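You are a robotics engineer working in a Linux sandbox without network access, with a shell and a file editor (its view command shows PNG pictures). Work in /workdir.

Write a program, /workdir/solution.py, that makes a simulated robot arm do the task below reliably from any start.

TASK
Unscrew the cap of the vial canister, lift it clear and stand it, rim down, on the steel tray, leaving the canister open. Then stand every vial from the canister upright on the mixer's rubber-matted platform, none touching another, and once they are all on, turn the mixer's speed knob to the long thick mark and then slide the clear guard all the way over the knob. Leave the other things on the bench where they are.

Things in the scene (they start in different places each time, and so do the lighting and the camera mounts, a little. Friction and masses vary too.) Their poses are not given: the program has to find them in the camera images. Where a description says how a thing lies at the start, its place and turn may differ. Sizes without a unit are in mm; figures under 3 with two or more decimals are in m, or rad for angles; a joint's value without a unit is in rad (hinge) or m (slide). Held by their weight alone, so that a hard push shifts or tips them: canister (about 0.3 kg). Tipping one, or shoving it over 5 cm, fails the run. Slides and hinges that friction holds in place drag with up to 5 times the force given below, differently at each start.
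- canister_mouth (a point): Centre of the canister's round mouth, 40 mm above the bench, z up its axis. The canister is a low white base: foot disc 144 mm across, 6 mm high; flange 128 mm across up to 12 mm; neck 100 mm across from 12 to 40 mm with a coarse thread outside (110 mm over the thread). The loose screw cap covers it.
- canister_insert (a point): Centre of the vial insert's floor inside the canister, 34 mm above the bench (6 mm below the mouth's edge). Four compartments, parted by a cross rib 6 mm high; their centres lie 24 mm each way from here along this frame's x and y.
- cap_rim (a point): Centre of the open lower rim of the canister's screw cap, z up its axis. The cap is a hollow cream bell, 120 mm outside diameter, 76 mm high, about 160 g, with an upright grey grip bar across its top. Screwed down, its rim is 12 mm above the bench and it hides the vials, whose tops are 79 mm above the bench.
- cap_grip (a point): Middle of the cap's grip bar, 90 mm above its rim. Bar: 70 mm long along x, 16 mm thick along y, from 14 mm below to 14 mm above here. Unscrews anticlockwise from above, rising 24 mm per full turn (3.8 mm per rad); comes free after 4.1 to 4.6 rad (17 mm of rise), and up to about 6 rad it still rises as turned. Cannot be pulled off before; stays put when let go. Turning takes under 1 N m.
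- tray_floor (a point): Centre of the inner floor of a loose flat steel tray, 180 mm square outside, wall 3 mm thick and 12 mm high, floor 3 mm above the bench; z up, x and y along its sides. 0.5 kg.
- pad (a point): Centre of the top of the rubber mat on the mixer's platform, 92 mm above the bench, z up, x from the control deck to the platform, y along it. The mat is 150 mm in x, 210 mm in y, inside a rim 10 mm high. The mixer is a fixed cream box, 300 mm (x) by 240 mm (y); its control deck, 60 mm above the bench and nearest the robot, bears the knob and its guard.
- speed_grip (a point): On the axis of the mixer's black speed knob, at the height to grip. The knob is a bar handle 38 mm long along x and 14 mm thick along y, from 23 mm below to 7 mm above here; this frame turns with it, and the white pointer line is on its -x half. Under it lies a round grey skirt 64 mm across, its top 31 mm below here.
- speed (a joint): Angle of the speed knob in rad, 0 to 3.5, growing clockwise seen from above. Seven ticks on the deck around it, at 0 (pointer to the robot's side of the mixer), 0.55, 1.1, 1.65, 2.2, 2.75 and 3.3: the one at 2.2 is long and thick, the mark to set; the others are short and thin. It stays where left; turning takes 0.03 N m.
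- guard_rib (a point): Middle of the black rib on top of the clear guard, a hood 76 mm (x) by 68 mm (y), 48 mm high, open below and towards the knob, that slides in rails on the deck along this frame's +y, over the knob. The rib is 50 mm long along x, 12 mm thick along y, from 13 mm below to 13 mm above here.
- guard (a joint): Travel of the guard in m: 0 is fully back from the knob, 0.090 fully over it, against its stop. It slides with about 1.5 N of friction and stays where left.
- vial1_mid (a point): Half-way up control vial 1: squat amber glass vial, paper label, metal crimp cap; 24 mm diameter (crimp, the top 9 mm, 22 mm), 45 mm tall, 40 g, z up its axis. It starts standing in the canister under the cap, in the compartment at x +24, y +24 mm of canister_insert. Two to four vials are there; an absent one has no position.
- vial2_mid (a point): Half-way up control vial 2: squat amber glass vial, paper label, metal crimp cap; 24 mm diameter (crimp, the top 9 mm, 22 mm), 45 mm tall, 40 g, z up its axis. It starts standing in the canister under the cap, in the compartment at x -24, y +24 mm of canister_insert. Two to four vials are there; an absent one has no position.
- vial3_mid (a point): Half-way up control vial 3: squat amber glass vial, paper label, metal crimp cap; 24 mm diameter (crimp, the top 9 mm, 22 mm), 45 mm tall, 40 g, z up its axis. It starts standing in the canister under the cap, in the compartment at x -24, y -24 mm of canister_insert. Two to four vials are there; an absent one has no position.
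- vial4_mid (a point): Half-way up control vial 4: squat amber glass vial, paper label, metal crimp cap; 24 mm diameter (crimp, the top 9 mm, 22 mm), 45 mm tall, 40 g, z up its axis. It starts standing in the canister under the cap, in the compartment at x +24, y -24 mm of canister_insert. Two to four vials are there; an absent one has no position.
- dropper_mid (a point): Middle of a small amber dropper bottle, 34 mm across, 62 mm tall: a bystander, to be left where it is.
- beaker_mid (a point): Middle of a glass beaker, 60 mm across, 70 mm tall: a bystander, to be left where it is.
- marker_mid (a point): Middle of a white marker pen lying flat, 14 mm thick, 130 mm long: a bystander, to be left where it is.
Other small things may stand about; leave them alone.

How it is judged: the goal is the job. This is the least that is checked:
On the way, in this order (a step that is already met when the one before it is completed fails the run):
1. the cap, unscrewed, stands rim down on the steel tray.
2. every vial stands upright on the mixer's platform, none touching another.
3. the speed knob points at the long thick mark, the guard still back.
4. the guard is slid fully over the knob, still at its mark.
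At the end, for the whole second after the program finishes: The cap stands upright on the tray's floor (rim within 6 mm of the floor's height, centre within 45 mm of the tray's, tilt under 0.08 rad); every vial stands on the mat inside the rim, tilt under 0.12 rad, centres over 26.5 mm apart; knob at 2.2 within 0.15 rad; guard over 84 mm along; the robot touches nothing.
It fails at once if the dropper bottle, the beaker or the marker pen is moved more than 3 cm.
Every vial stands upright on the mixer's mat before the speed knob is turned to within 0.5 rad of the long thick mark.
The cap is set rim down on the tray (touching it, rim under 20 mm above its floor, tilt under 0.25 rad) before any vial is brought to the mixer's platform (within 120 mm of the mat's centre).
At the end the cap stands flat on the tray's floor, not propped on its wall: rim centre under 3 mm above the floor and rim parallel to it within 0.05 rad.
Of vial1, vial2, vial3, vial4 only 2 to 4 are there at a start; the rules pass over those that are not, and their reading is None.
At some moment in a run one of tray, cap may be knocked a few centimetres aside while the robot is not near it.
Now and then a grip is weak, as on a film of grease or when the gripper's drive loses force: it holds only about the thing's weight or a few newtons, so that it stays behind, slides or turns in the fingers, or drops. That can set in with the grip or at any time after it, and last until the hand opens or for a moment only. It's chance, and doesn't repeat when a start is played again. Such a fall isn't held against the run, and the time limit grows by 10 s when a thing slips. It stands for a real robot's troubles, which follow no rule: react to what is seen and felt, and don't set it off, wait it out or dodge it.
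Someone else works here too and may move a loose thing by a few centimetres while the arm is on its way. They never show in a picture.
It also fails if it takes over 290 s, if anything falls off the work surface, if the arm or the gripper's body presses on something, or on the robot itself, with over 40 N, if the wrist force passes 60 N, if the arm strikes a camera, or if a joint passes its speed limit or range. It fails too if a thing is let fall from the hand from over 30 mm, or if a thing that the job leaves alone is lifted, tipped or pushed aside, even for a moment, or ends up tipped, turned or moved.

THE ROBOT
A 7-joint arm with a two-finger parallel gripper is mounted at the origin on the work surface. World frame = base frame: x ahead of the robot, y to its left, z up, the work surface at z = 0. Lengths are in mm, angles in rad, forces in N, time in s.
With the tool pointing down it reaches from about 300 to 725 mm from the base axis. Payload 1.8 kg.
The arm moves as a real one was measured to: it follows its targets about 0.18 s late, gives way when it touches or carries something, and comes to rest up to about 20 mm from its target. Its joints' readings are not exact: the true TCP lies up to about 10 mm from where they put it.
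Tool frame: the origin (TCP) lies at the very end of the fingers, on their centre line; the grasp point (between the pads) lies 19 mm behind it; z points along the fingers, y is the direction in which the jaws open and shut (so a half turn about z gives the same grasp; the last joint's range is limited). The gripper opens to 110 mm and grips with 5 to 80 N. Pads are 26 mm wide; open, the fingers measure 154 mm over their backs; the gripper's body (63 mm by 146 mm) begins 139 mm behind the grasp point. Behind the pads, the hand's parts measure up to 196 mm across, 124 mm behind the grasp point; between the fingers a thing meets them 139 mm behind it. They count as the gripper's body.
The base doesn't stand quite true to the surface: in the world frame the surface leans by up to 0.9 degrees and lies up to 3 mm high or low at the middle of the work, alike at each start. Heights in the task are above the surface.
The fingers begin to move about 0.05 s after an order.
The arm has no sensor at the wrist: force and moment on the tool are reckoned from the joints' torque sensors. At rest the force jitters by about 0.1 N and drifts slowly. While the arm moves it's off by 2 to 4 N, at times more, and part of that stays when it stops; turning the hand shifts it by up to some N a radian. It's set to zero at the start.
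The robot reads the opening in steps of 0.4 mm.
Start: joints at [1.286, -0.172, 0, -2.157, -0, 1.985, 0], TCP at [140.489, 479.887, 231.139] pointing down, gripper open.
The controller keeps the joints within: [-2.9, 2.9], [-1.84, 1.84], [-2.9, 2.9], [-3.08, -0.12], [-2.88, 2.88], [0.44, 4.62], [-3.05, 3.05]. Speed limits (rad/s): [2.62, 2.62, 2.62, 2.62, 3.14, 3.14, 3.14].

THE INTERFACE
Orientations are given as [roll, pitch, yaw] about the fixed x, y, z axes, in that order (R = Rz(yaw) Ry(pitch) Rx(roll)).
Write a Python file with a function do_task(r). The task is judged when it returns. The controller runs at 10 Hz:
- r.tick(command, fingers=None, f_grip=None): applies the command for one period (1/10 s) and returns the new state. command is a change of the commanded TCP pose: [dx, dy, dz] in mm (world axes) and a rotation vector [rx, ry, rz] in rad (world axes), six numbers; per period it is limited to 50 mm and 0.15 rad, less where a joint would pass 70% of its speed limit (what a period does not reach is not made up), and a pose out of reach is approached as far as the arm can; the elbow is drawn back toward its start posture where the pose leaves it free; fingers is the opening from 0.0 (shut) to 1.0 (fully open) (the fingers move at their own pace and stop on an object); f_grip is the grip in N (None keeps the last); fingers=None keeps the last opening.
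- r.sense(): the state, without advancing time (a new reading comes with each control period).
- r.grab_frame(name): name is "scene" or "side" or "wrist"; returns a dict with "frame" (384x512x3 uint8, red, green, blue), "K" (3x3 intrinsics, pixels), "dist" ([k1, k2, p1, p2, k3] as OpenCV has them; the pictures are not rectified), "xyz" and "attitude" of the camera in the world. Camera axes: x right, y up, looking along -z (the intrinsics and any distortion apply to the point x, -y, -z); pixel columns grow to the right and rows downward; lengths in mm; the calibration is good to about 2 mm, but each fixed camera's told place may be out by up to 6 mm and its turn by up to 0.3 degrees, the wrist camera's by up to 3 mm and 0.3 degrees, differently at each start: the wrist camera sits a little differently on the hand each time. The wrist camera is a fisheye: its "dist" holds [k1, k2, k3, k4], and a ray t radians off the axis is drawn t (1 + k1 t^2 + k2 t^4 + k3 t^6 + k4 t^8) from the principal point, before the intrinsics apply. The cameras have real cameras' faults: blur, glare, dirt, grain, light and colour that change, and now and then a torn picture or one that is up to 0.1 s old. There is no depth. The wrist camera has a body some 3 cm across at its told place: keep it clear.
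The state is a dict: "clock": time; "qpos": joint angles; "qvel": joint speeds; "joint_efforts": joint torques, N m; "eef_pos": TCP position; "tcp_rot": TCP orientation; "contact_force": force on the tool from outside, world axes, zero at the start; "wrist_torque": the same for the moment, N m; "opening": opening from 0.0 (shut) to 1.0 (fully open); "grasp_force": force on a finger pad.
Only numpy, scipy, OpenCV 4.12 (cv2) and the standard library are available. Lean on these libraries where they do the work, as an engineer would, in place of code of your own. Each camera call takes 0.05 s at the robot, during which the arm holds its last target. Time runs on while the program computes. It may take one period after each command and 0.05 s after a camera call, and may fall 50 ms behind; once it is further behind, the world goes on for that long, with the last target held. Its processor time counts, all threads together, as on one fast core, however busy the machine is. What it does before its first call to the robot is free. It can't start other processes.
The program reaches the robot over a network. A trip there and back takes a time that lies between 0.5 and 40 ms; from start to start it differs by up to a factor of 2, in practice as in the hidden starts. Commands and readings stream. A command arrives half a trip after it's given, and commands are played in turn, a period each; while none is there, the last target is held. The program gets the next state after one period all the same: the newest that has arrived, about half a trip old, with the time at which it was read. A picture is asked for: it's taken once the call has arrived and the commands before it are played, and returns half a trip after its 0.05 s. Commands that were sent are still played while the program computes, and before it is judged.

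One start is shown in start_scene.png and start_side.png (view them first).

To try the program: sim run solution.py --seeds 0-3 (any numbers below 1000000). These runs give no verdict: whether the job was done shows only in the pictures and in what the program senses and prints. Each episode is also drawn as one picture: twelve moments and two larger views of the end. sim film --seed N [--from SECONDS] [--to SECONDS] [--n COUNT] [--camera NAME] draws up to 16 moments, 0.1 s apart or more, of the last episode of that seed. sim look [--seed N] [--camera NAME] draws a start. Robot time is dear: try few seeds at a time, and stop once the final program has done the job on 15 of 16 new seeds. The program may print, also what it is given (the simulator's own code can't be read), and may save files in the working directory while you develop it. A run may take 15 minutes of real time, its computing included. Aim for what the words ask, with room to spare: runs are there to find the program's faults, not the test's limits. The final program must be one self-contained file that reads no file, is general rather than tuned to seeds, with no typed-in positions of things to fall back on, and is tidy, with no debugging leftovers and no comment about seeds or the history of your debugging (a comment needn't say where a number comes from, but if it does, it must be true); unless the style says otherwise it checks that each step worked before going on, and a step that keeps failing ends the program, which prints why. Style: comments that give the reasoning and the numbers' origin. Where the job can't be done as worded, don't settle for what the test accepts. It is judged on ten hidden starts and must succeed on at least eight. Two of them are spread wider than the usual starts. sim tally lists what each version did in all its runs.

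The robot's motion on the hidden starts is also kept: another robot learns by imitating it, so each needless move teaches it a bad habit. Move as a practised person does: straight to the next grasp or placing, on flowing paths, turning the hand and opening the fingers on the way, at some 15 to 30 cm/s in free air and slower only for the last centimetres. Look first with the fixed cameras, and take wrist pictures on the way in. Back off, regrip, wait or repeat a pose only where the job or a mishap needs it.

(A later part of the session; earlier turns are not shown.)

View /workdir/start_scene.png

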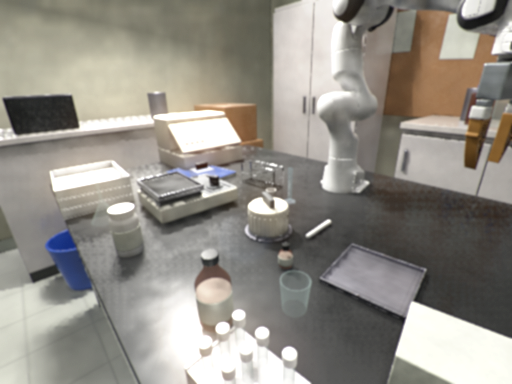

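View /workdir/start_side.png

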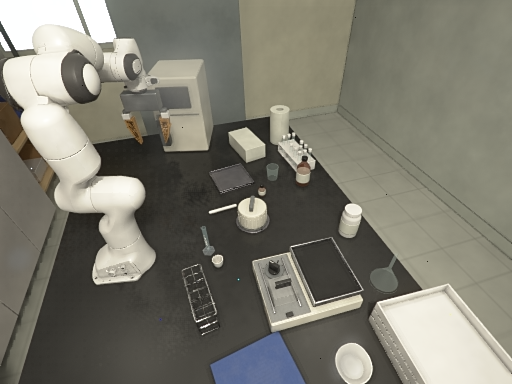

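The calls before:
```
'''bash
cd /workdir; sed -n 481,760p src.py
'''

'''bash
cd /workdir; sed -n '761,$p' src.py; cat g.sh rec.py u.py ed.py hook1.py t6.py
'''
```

```text
    At a vial's top they cover 13 mm each way across the jaws and 33 mm along them."""
    x, y = to_local(np.r_[xy, 0, yaw], np.reshape(others, (-1, 2)))
    return np.hypot((abs(x) - 13).clip(0), (abs(y) - 33).clip(0)).min(initial=99) - 12


class Vial:
    """A vial seen in the canister: its offset from the centre, and the evidence for it."""

    def __init__(self, offset):
        self.offset, self.evidence = offset, 0.0


class Job:
    def __init__(self, robot):
        self.robot = robot
        self.arm = Arm(robot)
        self.mount = np.zeros(3)   # correction to the wrist camera's place, in the hand's axes
        self.cap = self.canister = self.tray = self.mixer = None
        self.bar_votes = 0.0       # support for each of BAR_YAWS, summed over pictures
        self.rise = 0.0            # of the cap on its thread; None once it is off
        self.mixer_seen = False    # whether the wrist camera has had a good view of it
        self.waiting = []          # Vials in the canister
        self.placed = []           # xy of the vials on the mat
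        self.strays = []           # xy near which a vial was lost

    # --- looking

    def fixed_views(self):
        return [View(self.robot.grab_frame(name)) for name in ("side", "scene")]

    def wrist_view(self):
        arm = self.arm
        view = View(self.robot.grab_frame("wrist"))
        arm.state = self.robot.sense()
        view.xyz += arm.axes @ self.mount
        for s in (1, -1):
            finger = [(x, s * (arm.gap / 2 + y), z) for x in (-16, 17)
                      for y, z in ((-2, -2), (3, -2), (-2, 110), (48, 110))]
            view.hide(arm.pos + finger @ arm.axes.T)
        return view

    def calibrate(self):
        """Correct the wrist camera's place (out by up to 3 mm) by where it sees the fingers."""
        arm = self.arm
        view = View(self.robot.grab_frame("wrist"))
        view.grey = cv2.subtract(view.rgb[..., 0], view.rgb[..., 2]).astype(np.float32)  # orange
        pose, score = refine([view], FINGERS, np.r_[arm.pos, arm.yaw], (1.5, 1.5, 1.5, 0),
                             (2, 0, 0, 0))
        if score > 0.4:
            self.mount = np.clip((arm.pos - pose[:3]) @ arm.axes, -3, 3)

    def survey(self):
        """Search the bench ahead of the arm for the shut canister, the tray and the mixer."""
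        xs, ys = np.arange(200, 790, 12), np.arange(-300, 620, 12)
        mixer_spots = grid(np.arange(400, 800, 8), np.arange(-500, 50, 8), 0,
                           np.arange(-0.5, 0.51, 0.1))
        for _ in range(4):
            views = self.fixed_views()
            self.cap, cap = search(views, np.vstack([CAP_TOP[::2], foot(0)[::3]]),
                                   grid(xs, ys, 0, 0), (4, 4, 4, 0))
            self.tray, tray = search(views, TRAY, grid(xs, ys, 0, np.arange(9) * np.pi / 18),
                                     (4, 4, 4, 0.05), count=8)
            # Only the side camera looks down onto the mixer.
            self.mixer, mixer = search(views[:1], MIXER, mixer_spots, (4, 4, 0, 0.04), 1, 10)
            note("survey", self.cap, cap, self.tray, tray, self.mixer, mixer)
            if cap > 0.35 and tray > 0.45 and mixer > 0.55:
                self.bar_votes = match(views, BAR, grid(*self.cap[:3], BAR_YAWS))
                self.cap[3] = BAR_YAWS[self.bar_votes.argmax()]
                return
        raise Failure("the fixed cameras do not show the canister, the tray and the mixer")

    def close_in(self, locate, patience=6):
        """Glide to the point that locate(view) gives just above a thing, looking on the way.

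        Returns that point once two pictures agree (which sees through a torn picture or a
        thing just moved) and the hand is nearly there; None if that does not come about.
        """
        arm, last = self.arm, None
        for _ in range(12):
            aim = locate(self.wrist_view())
            if aim is None:
                patience -= 1
                if not patience:
                    break
                arm.move(least=3)
            elif (last is not None and apart(aim, last) < 4 and apart(aim, arm.pos) < 10
                  and arm.pos[2] < aim[2] + 30 and abs(arm.yaw - aim[3]) < 0.25):
                return aim
            else:
                arm.move(aim[:2], aim[2], aim[3], speed=170, least=3)
                last = aim
        note("NO STEADY SIGHT")
        return None

    def look_down(self, xy):
        """After a mishap: a still, wide view of the place, between the open fingers."""
        arm = self.arm
        height = self.canister[2] + 220
        arm.move(z=max(arm.goal[2], height - 50))
        arm.width = 110
        arm.move(xy * min(1, 660 / np.hypot(*xy)), height, np.arctan2(xy[1], xy[0]), 0.0)
        arm.settle(6)
        return self.wrist_view()

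    def ground(self, spots):
        """The height of whatever a fallen vial would rest on at these spots."""
        height = np.zeros(spots.shape[:-1])
        height[np.abs(to_local(self.tray, spots)).max(0) < 88] = 3
        height[np.hypot(*to_local(self.cap, spots)) < 58] = 79
        height[np.hypot(*to_local(self.canister, spots)) < 56] = 38
        x, y = to_local(self.mixer, spots)
        for level, inside in ((60, (abs(x + 66) < 150) & (abs(y) < 120)),
                              (MAT, (abs(x) < 80) & (abs(y) < 110))):
            height[inside] = level + self.mixer[2] - self.canister[2]
        return height + self.canister[2]

    # --- the cap

    def see_cap(self, view, reach=48, lifts=(0, 7)):
        # Foot and top look much alike from above; matching both keeps them apart.
        rings = np.vstack([CAP_TOP, CAP_RIM if self.rise is None else foot(self.rise)])
        spots = around(self.cap, reach, 4, lifts=lifts)
        pose, _ = max(search([view], rings[::2], spots, (2, 2, 3, 0), 1, 3),
                      refine([view], rings[::2], self.cap, (1, 1, 2, 0)), key=lambda fit: fit[1])
        # Glare can wash the bar out of one picture, so all pictures vote on its direction.
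        votes = self.bar_votes + view.score(BAR, grid(*pose[:3], BAR_YAWS), 1)
        pose[3] = BAR_YAWS[votes.argmax()]
        pose, score = refine([view], np.vstack([rings, BAR]), pose, (1, 1, 2, 0.03))
        note("cap", view, np.vstack([rings, BAR]), pose, score)
        if score > 0.25:
            self.cap, self.bar_votes = pose, 0.7 * votes
        return score > 0.25

    def straddle_cap(self, lowest=None):
        """Bring the open fingers down on both sides of the cap's bar."""
        arm = self.arm

        def locate(view):
            if self.see_cap(view):
                return np.r_[self.cap[:2], self.cap[2] + 136, arm.heading(self.cap, self.cap[3])]
            return None

        for _ in range(3):
            arm.width = 56
            arm.move(self.cap[:2], self.cap[2] + 180, arm.heading(self.cap, self.cap[3], lowest))
            aim = self.close_in(locate)
            if aim is not None and arm.reach(aim[:2], self.cap[2] + BAR_GRIP, aim[3]):
                self.bar_votes = 0.0
                return
        raise Failure("the fingers do not get down beside the cap's bar")

    def stroke(self, unloaded):
        """Turn the cap until it is free or the wrist runs out of travel.

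        The canister slides easily on the bench, and pressing or pulling by a few N binds the
        thread enough to spin it along. So the hand follows the thread and bears about 1 N of
        the cap's 1.6, backing off twice as fast from a pull, which does not ease by itself.
        Progress is the measured rise, which a spinning canister cannot feign.
        """
        arm = self.arm
        arm.trim[2] = 0
        z0, yaw0 = arm.pos[2], arm.yaw
        # The arm trails the goal by about 0.5 rad, which yields the last of the rise.
        wanted = max(FREE_RISE - 0.7 - self.rise, 0.5)
        arm.goal = arm.goal + [0, 0, 2, 0, 0]  # takes up the friction of the arm's joints
        while arm.joint7(arm.pos, arm.goal[3]) > -2.8 and arm.pos[2] - z0 < wanted:
            if not 10 < arm.gap < 24:  # the bar has slipped out, or is prising the jaws open
                break
            load = np.clip(arm.felt[-1] - unloaded + 1.1, -2, 2)
            lift = THREAD * 0.135 + (0.4 if load > 0 else 0.8) * load
            arm.move(z=arm.goal[2] + lift, yaw=arm.goal[3] + 0.135)
        arm.move(z=arm.goal[2] + 0.5, least=4)
        self.rise += min(arm.pos[2] - z0, THREAD * (arm.yaw - yaw0) + 2)
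        note("stroke", arm.yaw - yaw0, arm.pos[2] - z0, unloaded, np.mean(arm.felt[-20:]), arm.gap, arm.pos)

    def lift_off(self, height, watch):
        """Ease a gripped thing off its seat, then lift it. Returns what went wrong, if anything:
        "slack" if the grip gave way while the thing was still seated, "watch" if watch() held."""
        arm = self.arm
        z0 = arm.pos[2]

        def slack():
            return arm.pos[2] < z0 + 4 and arm.state["grasp_force"] < 0.5 * arm.squeeze

        for z, speed in ((z0 + 15, 60), (height, 240)):
            if arm.move(z=z, speed=speed, until=lambda: slack() or watch()):
                return "slack" if slack() else "watch"
        arm.trim[2] = 1
        return None

    def pick_up(self, thickness, force, height, watch):
        """Grip and lift, gripping anew if the grip is slack. True if all went well."""
        arm = self.arm
        for _ in range(3):
            z0 = arm.pos[2]
            if not arm.take(thickness, force):
                note("NOTHING TAKEN", arm.gap)
                return False
            trouble = self.lift_off(height, watch)
            if trouble != "slack":
                return trouble is None
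            note("SLACK")
            arm.halt()
            arm.release(thickness + 20)
            arm.move(z=z0)
            arm.settle(3, 5)
        return False

    def unscrew(self):
        """With the fingers astride the bar: unscrew the cap and lift it clear of the vials.
        False if it slips from the hand in the lift."""
        arm = self.arm
        for _ in range(8):
            unloaded = np.median(arm.felt[-30:])

            def heavy():  # the cap weighs 1.6 N; with canister and vials it is over 5 N
                return np.mean(arm.felt[-3:]) < unloaded - 5.2

            # A light grip lets the cap find its own tilt; a firm one would bind the thread.
            if arm.take(16, 6):
                self.stroke(unloaded)
            if self.rise > FREE_RISE and 10 < arm.gap < 20:
                seat = arm.pos[2]
                if self.pick_up(16, 45, self.canister[2] + 208, lambda: heavy() or arm.emptied()):
                    return True
                if arm.emptied():
                    return False
                note("NOT FREE")
                arm.halt()
                arm.move(z=seat + 2, speed=60)
                arm.settle()
                self.rise = FREE_RISE - 5
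            # Opened wide, the fingers swing clear of the bar's ends without rising. Each grip
            # is centred afresh, as one off the axis would walk the canister across the bench.
            arm.halt()
            arm.release(100)
            self.rise -= 0.5  # let go, the cap sinks back into the thread's play
            self.cap = np.r_[arm.pos[:2], self.canister[2] + self.rise, arm.yaw]
            self.see_cap(self.wrist_view(), 12, 0)
            self.bar_votes = 0.0
            room = min((FREE_RISE - self.rise) / THREAD + 1.0, 2.6)
            arm.move(self.cap[:2], self.canister[2] + self.rise + BAR_GRIP,
                     arm.heading(self.cap, self.cap[3], room - 2.8))
            arm.settle(5, 5)
        raise Failure("the cap does not come off its thread")

    def see_tray(self, view):
        spots = around(self.tray, 72, 6, np.arange(-0.4, 0.41, 0.1))
        pose, _ = search([view], TRAY, spots, (3, 3, 0, 0.03), count=2)
        spots = around(pose, 12, 2)  # the wall's top, not its foot or its mirror image
        pose, score = refine([view], TRAY_NEAR, spots[view.score(TRAY_NEAR, spots).argmax()],
                             (1, 1, 0, 0.015), (0, 0))
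        note("tray", view, TRAY_NEAR, pose, score)
        if score > 0.14:
            self.tray = pose
        return score > 0.14

    def carry_cap(self):
        """Stand the held cap in the middle of the tray. False if it slips on the way."""
        arm = self.arm
        seat = self.canister[2] + 3 + BAR_GRIP - 12

        def locate(view):
            view.hide(arm.pos + np.vstack([ring(z, 65)[:, :3] for z in (-6, -86)]))
            if not arm.emptied() and self.see_tray(view):
                return np.r_[self.tray[:2], seat + 30, arm.goal[3]]
            return None

        self.rise = None
        for _ in range(3):
            self.tray[2] = self.canister[2]
            swing = 0.005 * apart(arm.pos, self.tray)  # unwind as far as costs no time
            yaw = arm.goal[3] + np.clip(self.mixer[3] - arm.goal[3], -swing, swing)
            if arm.move(self.tray[:2], yaw=yaw, until=arm.emptied):
                return False
            aim = self.close_in(locate)
            if aim is not None:
                arm.touch_down(aim[:2], seat)
                return not arm.emptied() and arm.pos[2] < seat + 25
            if arm.emptied():
```

```text
                return False
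            # The tray has gone further than the wrist camera's search.
            arm.move(z=self.canister[2] + 208)
            spots = around(self.tray, 156, 12, np.arange(9) * np.pi / 18)
            self.tray, _ = search(self.fixed_views(), TRAY, spots, (4, 4, 4, 0.05))
        raise Failure("the tray is not to be seen under the cap")

    def cap_seated(self):
        """Let go, rise, and see that the cap is inside the tray's walls: 27 mm of play each way."""
        arm = self.arm
        self.cap = np.r_[arm.pos[:2], self.tray[2] - 9, arm.yaw]
        arm.release(60)
        arm.move(z=self.canister[2] + 165)
        for _ in range(3):
            view = self.wrist_view()
            if (self.see_cap(view, 32, 0) and self.see_tray(view)
                    and np.abs(to_local(self.tray, self.cap)).max() < 20):
                return True
            arm.settle()
        return False

    def find_cap(self):
        """Look for a cap that has slipped: on the canister, the vials, the tray or the bench."""
        arm = self.arm
        self.rise, self.bar_votes = None, 0.0
        for xy in (arm.pos[:2], self.canister[:2], self.tray[:2]):
            view = self.look_down(xy)
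            self.cap = np.r_[xy, self.canister[2:]]
            if self.see_cap(view, 160, np.arange(-12, 72, 9)):
                rise = self.cap[2] - self.canister[2]
                if apart(self.cap, self.canister) < 15 and rise < FREE_RISE - 3:
                    self.rise = rise
                return
        raise Failure("the cap has slipped and is not to be found standing rim down")

    def park_cap(self):
        """From the fingers astride its bar until the cap stands on the tray."""
        arm = self.arm
        for _ in range(4):
            if self.rise is None:
                held = self.pick_up(16, 45, self.canister[2] + 208, arm.emptied)
            else:
                held = self.unscrew()
                self.canister[:2] = arm.goal[:2]
            if held and self.carry_cap() and self.cap_seated():
                return
            note("CAP MISHAP", held, arm.gap, arm.pos)
            arm.release(60)
            self.find_cap()
            self.straddle_cap()
        raise Failure("the cap does not come to stand on the tray")

    def open_canister(self):
        # From -0.3 up, the last joint has room to free the cap with one regrip at most.
        self.straddle_cap(-0.3)
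        self.canister = self.cap.copy()
        self.mixer[2] = self.canister[2]
        self.park_cap()

    # --- the vials

    def see_canister(self, view):
        """Follow the open canister and gather evidence for its vials, which are remembered
        because a finger often hides one."""
        pose, score = search([view], OPEN_CANISTER, around(self.canister, 48, 6), (2, 2, 0, 0),
                             count=2)
        note("base", view, OPEN_CANISTER, pose, score)
        if score < 0.2:
            return False
        self.canister = pose
        for top, score in standing_vials(view, pose, 42, lambda spots: pose[2] + 34):
            offset, sharp = top[:2] - pose[:2], score > 1.45
            if np.hypot(*offset) < 41 and (sharp or np.hypot(*offset) > 26):
                vial = next((v for v in self.waiting if apart(v.offset, offset) < 23), None)
                if vial is None:
                    vial = Vial(offset)
                    self.waiting.append(vial)
                if sharp or apart(vial.offset, offset) < 5 or score - 1.1 > vial.evidence:
                    vial.offset = offset
                    vial.evidence += score - 1.1
        return True

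    def sure_vials(self):
        """Those seen sharply once, or dimly several times."""
        return [vial for vial in self.waiting if vial.evidence > 0.35]

    def best_grasp(self, xy, others):
        """(merit, yaw) of the way to take a standing vial: 7 mm of room, then little turning."""
        arm = self.arm
        yaws = arm.goal[3] + np.arange(-20, 21) * np.pi / 40
        return max((min(finger_room(xy, yaw, others), 7) - 2 * abs(yaw - arm.goal[3])
                    - abs(yaw - self.mixer[3]), yaw) for yaw in yaws)

    def pick_vial(self):
        """Lift one vial out of the canister. False if that did not work."""
        arm = self.arm
        chosen, looks, evidence = None, 0, 0.0

        def grasp(vial):
            others = [v.offset for v in self.sure_vials() if v is not vial]
            merit, yaw = self.best_grasp(vial.offset, others)
            # The one furthest from the camera's side goes first: the rest then stay in view.
            return merit - 0.03 * (vial.offset @ [np.cos(yaw), np.sin(yaw)]), yaw

        def above():
            return np.r_[self.canister[:2] + chosen.offset, self.canister[2] + 102, grasp(chosen)[1]]

        def locate(view):
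            nonlocal chosen, looks
            if not (self.see_canister(view) and self.sure_vials()):
                return None
            looks += 1
            if looks > 1:
                arm.width = 44
            chosen = chosen or max(self.sure_vials(), key=grasp)
            return above() if chosen.evidence > evidence else None

        if self.sure_vials():
            chosen = max(self.sure_vials(), key=grasp)
            evidence, first = chosen.evidence, above()
            arm.width = 44
        else:  # with the fingers wide and held a little back, all four compartments show
            first = np.r_[self.canister[:3] - [20, 0, 0], self.mixer[3]]
            arm.width = 100
        arm.move(first[:2], self.canister[2] + 160, first[3], 0.0)
        arm.move(z=self.canister[2] + 140, least=2)
        aim = self.close_in(locate)
        note("vials", np.array([v.evidence for v in self.waiting]))
        if aim is None:
            if chosen and chosen.evidence == evidence:  # it no longer stands where it stood
                self.waiting.remove(chosen)
                if evidence > 1:
                    self.strays.append(self.canister[:2])
        elif (arm.reach(aim[:2], self.canister[2] + 34 + VIAL_GRIP, aim[3])
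              and self.pick_up(24, 20, self.mixer[2] + CARRY, arm.emptied)):
            self.waiting = [vial for vial in self.sure_vials() if vial is not chosen]
            return True
        note("PICK FAILED")
        arm.release(44)
        arm.move(z=self.canister[2] + 160)
        return False

    def see_mixer(self, view):
        if self.mixer_seen:
            spots = around(self.mixer, 12, 4, lifts=(-6, 0, 6))
        else:
            spots = around(self.mixer, 28, 4, (-0.04, 0, 0.04), np.arange(-14, 22, 7))
        start, _ = search([view], MIXER_NEAR[::3], spots, (2, 2, 4, 0.012), 1, 2)
        pose, score = max((refine([view], MIXER_NEAR, pose, (1, 1, 2, 0.006), (0, 0))
                           for pose in (start, self.mixer)), key=lambda fit: fit[1])
        note("mixer", view, MIXER_NEAR, pose, score)
        if score > 0.23:
            self.mixer = pose
            self.mixer_seen |= score > 0.33
        return score > 0.23

    def place_vial(self, grip=VIAL_GRIP, yaw=None, lean=None):
        """Stand the held vial on a free place of the mat; `grip` is the TCP's height on it."""
        arm = self.arm
        slot = next(s for s in SLOTS
                    if all(apart(to_world(self.mixer, *s), xy) > 28 for xy in self.placed))
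        lost = (arm.move(to_world(self.mixer, *slot), None, yaw, lean, until=arm.emptied)
                or arm.move(z=self.mixer[2] + MAT + grip + 30, least=4, until=arm.emptied))
        if not lost:
            self.see_mixer(self.wrist_view())
            arm.touch_down(to_world(self.mixer, *slot), self.mixer[2] + MAT + grip - 2)
            lost = arm.emptied()
        (self.strays if lost else self.placed).append(arm.pos[:2])
        lost and note("VIAL LOST", arm.pos)
        arm.release(44)
        arm.move(z=self.mixer[2] + 185)
        if not lost:
            self.check_mat()

    def unseen_on_mat(self, view):
        """The placed vials whose tops should be in plain view, and are not."""
        level = self.mixer[2] + MAT
        tops = standing_vials(view, self.mixer, 100, lambda spots: level)
        rims = [ring(level + 45, 14)[None, :, :3] + [*xy, 0] for xy in self.placed]
        return [xy for xy, rim in zip(self.placed, rims) if view.sample(view.clear, rim).all()
                and all(apart(xy, top) > 16 for top, _ in tops)]

    def check_mat(self):
        """While the hand rises, see that the vials stand; if in doubt, take a proper look."""
        if self.arm.goal[4] or self.unseen_on_mat(self.wrist_view()):
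            if not self.arm.goal[4]:
                self.arm.settle(8, 4)
                note("SECOND LOOK")
                if not self.unseen_on_mat(self.wrist_view()):
                    return
            fallen = self.unseen_on_mat(self.look_down(to_world(self.mixer, -50, 30)))
            note("FALLEN", fallen)
            self.placed = [xy for xy in self.placed if all(xy is not f for f in fallen)]
            self.strays += fallen

    def known_vials(self):
        return self.placed + [self.canister[:2] + vial.offset for vial in self.sure_vials()]

    def see_stray(self, view, xy, reach):
        """(pose, whether it lies) of a vial that is not where one is known to stand, or None."""
        for pose, score in standing_vials(view, xy, reach, self.ground):
            if score > 1.45 and all(apart(pose, known) > 16 for known in self.known_vials()):
                return pose, False
        pose, score = lying_vial(view, xy, reach, self.ground)
        return (pose, True) if score > 0.66 else None

    def find_stray(self, xy):
        """Look where the vial was lost, then around there."""
        for step in ((-30, 0), (-30, -130), (-30, 130), (-170, 0), (110, 0), (-30, -280)):
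            spot = xy + step
            if np.hypot(*spot) > 300:
                view = self.look_down(spot)
                found = self.see_stray(view, self.arm.pos, 270)
                if found:  # seen from straight above, its place no longer hangs on its height
                    spot = found[0][:2] * (1 - 45 / np.hypot(*found[0][:2]))
                    found = self.see_stray(self.look_down(spot), found[0], 90)
                if found:
                    return found
        raise Failure("a vial has fallen and is not to be found")

    def fetch_stray(self):
        """Bring a fallen vial to the mat, standing it up if it lies."""
        arm = self.arm
        pose, lying = self.find_stray(self.strays.pop())
        note("stray", pose, lying)
        arm.width = 44
        if lying:
            # The hand leans towards the crimp to take it, and a quarter turn about the jaws'
            # axis later stands it up. Far out, the arm has too little reach to lean as much.
            bearing = np.arctan2(pose[1], pose[0])
            turn = np.clip(wrap(pose[3] - bearing), -2.85, 2.85)
            lean = 0.6 if np.hypot(*pose[:2]) + 130 * np.cos(turn) < 680 else 0.38
            xy = to_world(pose, -3, 0)
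            arm.move(xy, pose[2] + 130, bearing + turn, lean)
            arm.move(z=pose[2] + 45, speed=170)
            arm.settle(3, 15)
            arm.touch_down(xy, pose[2] + 13 * np.sin(lean))  # on the pads' lower corners
            arm.move(z=arm.goal[2] + 2)
            there = arm.pos[2] < pose[2] + 20
            placing = (20, self.mixer[3] - 0.6, lean - np.pi / 2)  # leaning clear of the guard
        else:
            arm.move(pose[:2], pose[2] + 85, self.best_grasp(pose[:2], self.known_vials())[1])
            arm.settle()
            there = arm.reach(pose[:2], pose[2] + VIAL_GRIP)
            placing = ()
        if there and self.pick_up(24, 20, self.mixer[2] + CARRY + 20, arm.emptied):
            self.place_vial(*placing)
        else:
            self.strays.append(pose[:2])
            arm.release(44)

    def load_mixer(self):
        for _ in range(12):
            if self.strays:
                self.fetch_stray()
            elif self.pick_vial():
                self.place_vial()
            if len(self.placed) == 4 or (len(self.placed) >= 2 and not self.strays
                                         and not self.sure_vials()):
                return
        raise Failure("the vials do not all come to stand on the mat")

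    # --- the controls

    def on_deck(self, travel=90.0):
        """The pose of the guard's middle at this travel; at 90 it is on the knob's axis."""
        return np.r_[to_world(self.mixer, KNOB_X, KNOB_Y - 90 + travel), self.mixer[2:]]

    def see_knob(self, view):
        """The knob's angle (good to about 0.1 rad), or None if its pointer does not show."""
        axis = self.on_deck()
        spots = around(axis, 1.5, 1.5, -np.arange(-0.1, 3.6, 0.06))
        axis[3] = spots[view.score(KNOB, spots).argmax(), 3]
        spots = around(axis, 2.4, 0.8, np.arange(-0.14, 0.15, 0.02))
        scores = view.score(KNOB, spots)
        note("knob", view, KNOB, spots[scores.argmax()], scores.max())
        if scores.max() < 0.3:
            return None
        return self.mixer[3] - spots[scores > 0.93 * scores.max(), 3].mean()

    def see_guard(self, view):
        """The guard's travel, or None if its rib does not show."""
        travels = np.arange(-6, 97, 0.5)
        scores = view.score(RIB, np.array([self.on_deck(travel) for travel in travels]))
        note("rib", view, RIB, self.on_deck(travels[scores.argmax()]), scores.max())
        return travels[scores.argmax()] if scores.max() > 0.25 else None

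    def turn_knob(self, expected):
        """True if the bar lay flat between the pads with the hand at the mark. That tells the
        knob's angle better than a picture does."""
        arm = self.arm

        def locate(view):
            self.see_mixer(view)
            angle = self.see_knob(view)
            return None if angle is None else self.on_deck() + [0, 0, 130, -angle]

        arm.width = 40
        arm.move(self.on_deck()[:2], self.mixer[2] + 175, self.mixer[3] - expected)
        aim = self.close_in(locate)
        done = aim is not None and arm.reach(aim[:2], self.mixer[2] + 85, aim[3]) and arm.take(14, 20)
        if done:
            arm.trim[:5] = 0
            arm.move(yaw=self.mixer[3] - MARK - 0.03)  # the wrist sticks 0.03 rad short (measured)
            arm.settle(20)
            done = 8 < arm.gap < 15 and abs(self.mixer[3] - arm.yaw - MARK) < 0.05
            note("turned", done, self.mixer[3] - aim[3], self.mixer[3] - arm.yaw, arm.gap)
            arm.halt()
        arm.release(40)
        arm.move(z=self.mixer[2] + 168)
        return done

    def near_guard(self):
        """Come above the guard's rib. Returns that point, and the knob's angles seen on the way."""
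        arm, angles = self.arm, []

        def locate(view):
            self.see_mixer(view)
            angles.append(self.see_knob(view))
            travel = self.see_guard(view)
            if travel is None:
                return None
            rib = self.on_deck(travel)
            return np.r_[rib[:2], rib[2] + 155, arm.goal[3] + wrap(rib[3] - arm.goal[3], np.pi)]

        arm.move(self.on_deck(0)[:2], self.mixer[2] + 168, arm.heading(arm.pos, self.mixer[3]))
        aim = self.close_in(locate)
        if aim is None:
            raise Failure("the guard's rib is not to be seen")
        note("angles", [a and round(float(a), 2) for a in angles])
        return aim, [angle for angle in angles if angle is not None]

    def slide_guard(self, aim):
        """Slide the guard until its stop holds the hand. True if it is then seen to be there."""
        arm, travels = self.arm, []

        def stopped():
            travels.append(to_local(self.on_deck(0), arm.pos)[1])
            return len(travels) > 3 and travels[-1] > 85 and travels[-1] - travels[-3] < 1

        if arm.reach(aim[:2], self.mixer[2] + 117, aim[3]) and arm.take(12, 25):
            arm.trim[:] = 0
            arm.move(self.on_deck(96)[:2], speed=120)
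            # The arm gives about 2 mm per N, so the goal runs on past the stop.
            arm.move(self.on_deck(140)[:2], speed=35, until=stopped)
            arm.halt(arm.pos[:2])
            arm.move(least=2)
        arm.release(40)
        arm.move(z=self.mixer[2] + 180)
        arm.settle(6)
        for _ in range(3):
            view = self.wrist_view()
            self.see_mixer(view)
            travel = self.see_guard(view)
            note("guard", travels[-1:], travel)
            if travel is not None and travel > 87:
                return True
        return False

    def set_controls(self):
        for expected in (0.5, MARK, MARK, MARK):  # only the heading with which the hand sets out
            if self.turn_knob(expected):
                aim, angles = self.near_guard()
                if not angles or min(abs(angle - MARK) for angle in angles) < 0.16:
                    break
        else:
            raise Failure("the knob does not come to the mark")
        for _ in range(3):
            if self.slide_guard(aim):
                return
            aim, _ = self.near_guard()
        raise Failure("the guard does not reach its stop")

    def check_cap(self):
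        """Cap or tray may have been knocked since. The fixed cameras are good to some 15 mm
        here, on top of the 27 mm of play."""
        views = self.fixed_views()
        spots = around(self.tray, 84, 6, np.arange(-0.6, 0.61, 0.15))
        tray, tray_score = search(views, TRAY, spots, (3, 3, 3, 0.04))
        cap, cap_score = search(views, np.vstack([CAP_TOP[::2], CAP_RIM]),
                                around(tray - [0, 0, 9, 0], 120, 6), (3, 3, 3, 0))
        note("cap check", np.array(to_local(tray, cap)), tray_score, cap_score)
        if min(tray_score, cap_score) > 0.42 and np.abs(to_local(tray, cap)).max() > 42:
            self.tray, self.cap = tray, cap
            self.straddle_cap()
            self.park_cap()
            self.arm.settle()


def do_task(r):
    job = Job(r)
    try:
        job.calibrate()
        job.survey()
        job.open_canister()
        job.load_mixer()
        job.set_controls()
        job.check_cap()
    except Failure as why:
        print("Stopped:", why)
    else:
        print(f"Done: cap on the tray, {len(job.placed)} vials on the mat, knob set, guard shut.")
#!/bin/bash
s=$1; shift; ./go.sh $s src.py "$@" | grep -v -e drawn -e d/st -e printed | cut -c1-220 | sed 's/peaks (.*limit)//'


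import pickle as _pk, time as _t, os as _os, traceback as _tb
_inner = do_task
class _Rec:
    def __init__(s, r): s.r=r; s.log=[]; s.fr=[]; s.last=None
    def sense(s): s.last=s.r.sense(); return s.last
    def tick(s,c,fingers=None,f_grip=None):
        if '_hook' in globals(): c,fingers,f_grip=_hook(s,c,fingers,f_grip)
        s.last=s.r.tick(c,fingers=fingers,f_grip=f_grip); s.log.append((c,fingers,f_grip,s.last)); return s.last
    def grab_frame(s,n):
        f=s.r.grab_frame(n); s.fr.append(dict(f,name=n,s=s.r.sense())); return f
def do_task(r):
    global _R
    _R=_Rec(r)
    try: _inner(_R)
    except Exception: print(_tb.format_exc())
    finally:
        fn='d/st_%d_%d.pkl'%(_t.time()*1000,_os.getpid()); _pk.dump((_R.log,_R.fr,globals().get('_fits')),open(fn,'wb')); print(fn)
_fits=[]
np.set_printoptions(suppress=True,linewidth=200,precision=2)
def note(name,*a):
    if a and isinstance(a[0],View): _fits.append((name,len(_R.fr)-1,a[0].xyz,a[1],a[2].copy(),a[3]))
    else: print('%.1f'%_R.last['clock'],name,*[round(float(x),2) if isinstance(x,float) else x for x in a])
import pickle, numpy as np, cv2
from scipy.spatial.transform import Rotation as Ro
def load(s): return pickle.load(open('/workdir/d/s%d.pkl'%s,'rb'))
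def proj(f,P):
    R=Ro.from_euler('xyz',f['attitude']).as_matrix()
    c=(P-f['xyz'])@R*[1,-1,-1]
    x=c[...,:2]/c[...,2:]
    r2=(x**2).sum(-1,keepdims=True);d=f['dist']
    if len(d)==4:
        r=np.sqrt(r2)+1e-9;t=np.arctan(r);x=x/r*t*(1+d[0]*t**2+d[1]*t**4+d[2]*t**6+d[3]*t**8)
    else: x=x*(1+d[0]*r2)
    K=f['K'];return x*[K[0,0],K[1,1]]+K[:2,2]
def ortho(f,z,x0,x1,y0,y1,res):
    X,Y=np.meshgrid(np.arange(x0,x1,res),np.arange(y1,y0,-res))
    uv=proj(f,np.stack([X,Y,X*0+z],-1)).astype(np.float32)
    return cv2.remap(f['frame'],uv[...,0],uv[...,1],cv2.INTER_CUBIC)
def tile(L,n):
    L=list(L)
    while len(L)%n:L.append(L[0]*0)
    return np.vstack([np.hstack(L[i:i+n]) for i in range(0,len(L),n)])
def save(n,im): cv2.imwrite('/workdir/'+n,im[...,::-1])
def draw(im,v,model,pose,col=(255,0,0),k=1,off=(0,0)):
    R=Ro.from_euler('z',pose[3]).as_matrix()
    u,w=v.project(model[:,:3]@R.T+pose[:3])
    for a,b in zip(u,w): cv2.circle(im,(int((a+.5-off[0])*k),int((b+.5-off[1])*k)),1 if k>1 else 0,col,-1)
def gam(im):
    f=im.astype(np.float32); return np.clip(255*(f/np.percentile(f,99.5))**.6,0,255).astype(np.uint8)
np.set_printoptions(suppress=True,linewidth=200,precision=2)
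def run(s): return pickle.load(open('/workdir/d/r%s.pkl'%s,'rb'))
def dump(s,t0,t1):
    for c,f,g,st in run(s)[0]:
        if t0<=st['clock']<=t1: print('%.2f'%st['clock'],st['eef_pos'].round(1),((st['tcp_rot']+[0,np.pi,np.pi])%(2*np.pi)-np.pi),'F',st['contact_force'].round(1),'Mz %.2f gap %.1f/%.0f gf %.1f'%(st['wrist_torque'][2],st['opening']*110,f*110,st['grasp_force']))
def show(s,fn='a.png',sel=None,n=6,pr=True):
    from v import View
    log,fr,fits=run(s);L=[]
    for i,f in enumerate(fr):
        if f['name']!='wrist' or i==0 or (sel and not sel[0]<=f['s']['clock']<=sel[1]):continue
        im=gam(f['frame']);v=View(f);t='%.1f'%f['s']['clock'];o=''
        for name,k,xyz,m,p,sc in fits:
            if k==i: v.xyz=xyz;draw(im,v,m,p);t+=' %s %.2f'%(name,sc);o+=' %s %s %.2f'%(name,p.round(2) if name!='top' else p[:2].round(1),sc)
        if pr:print('%.1f'%f['s']['clock'],f['s']['eef_pos'].round(0),o)
        im=im[20:340,66:446].copy() if n>4 else im;cv2.putText(im,t,(3,14),0,.42,(0,255,0));L.append(im)
    save(fn,tile(L,n))
import re
def rep(fn,a,b):
    s=open(fn).read(); assert s.count(a)==1,(a,s.count(a)); open(fn,'w').write(s.replace(a,b))
def meth(fn,name,text):
    s=open(fn).read(); m=re.search(r'    def %s\(.*?(?=\n    def |\n\n\ndef |\n\n\nclass |\Z)'%name,s,re.S); open(fn,'w').write(s[:m.start()]+text.strip('\n')+'\n'+s[m.end():])
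_H={}
def _hook(s,c,f,g):
    st=s.last;p=st['eef_pos']
    if f==0 and 18<st['opening']*110<25 and g>15:
        _H.setdefault('p0',p.copy());_H.setdefault('u',(p[0]*7.3)%1)
        if 'n' not in _H and np.linalg.norm(p-_H['p0'])>20+330*_H['u']**1.5: _H['n']=3;print('DROP',st['clock'],p,_H['p0'])
    if _H.get('n',0)>0: _H['n']-=1;f=25/110
    return c,f,g
from u import *
import sys
for s in sys.argv[1:]:
    L=[l for l in run(s)[0] if l[2]==6];S=[l[3] for l in L]
    back=[(st['qpos'][6],st['contact_force'][2]) for st in S if st['qvel'][6]>.8]
    print(s,'free Fz',np.mean([b[1] for b in back]).round(2) if back else None)
    S=[st for st in S if st['qvel'][6]<-.5]
    z=np.array([st['eef_pos'][2] for st in S]);F=np.array([st['contact_force'][2] for st in S]);n=(len(z)-1)//3*3
    print(' dz',' '.join('%4.1f'%x for x in np.diff(z[:n+1:3])));print(' Fz',' '.join('%4.1f'%x for x in F[1:n+1].reshape(-1,3).mean(1)))
```

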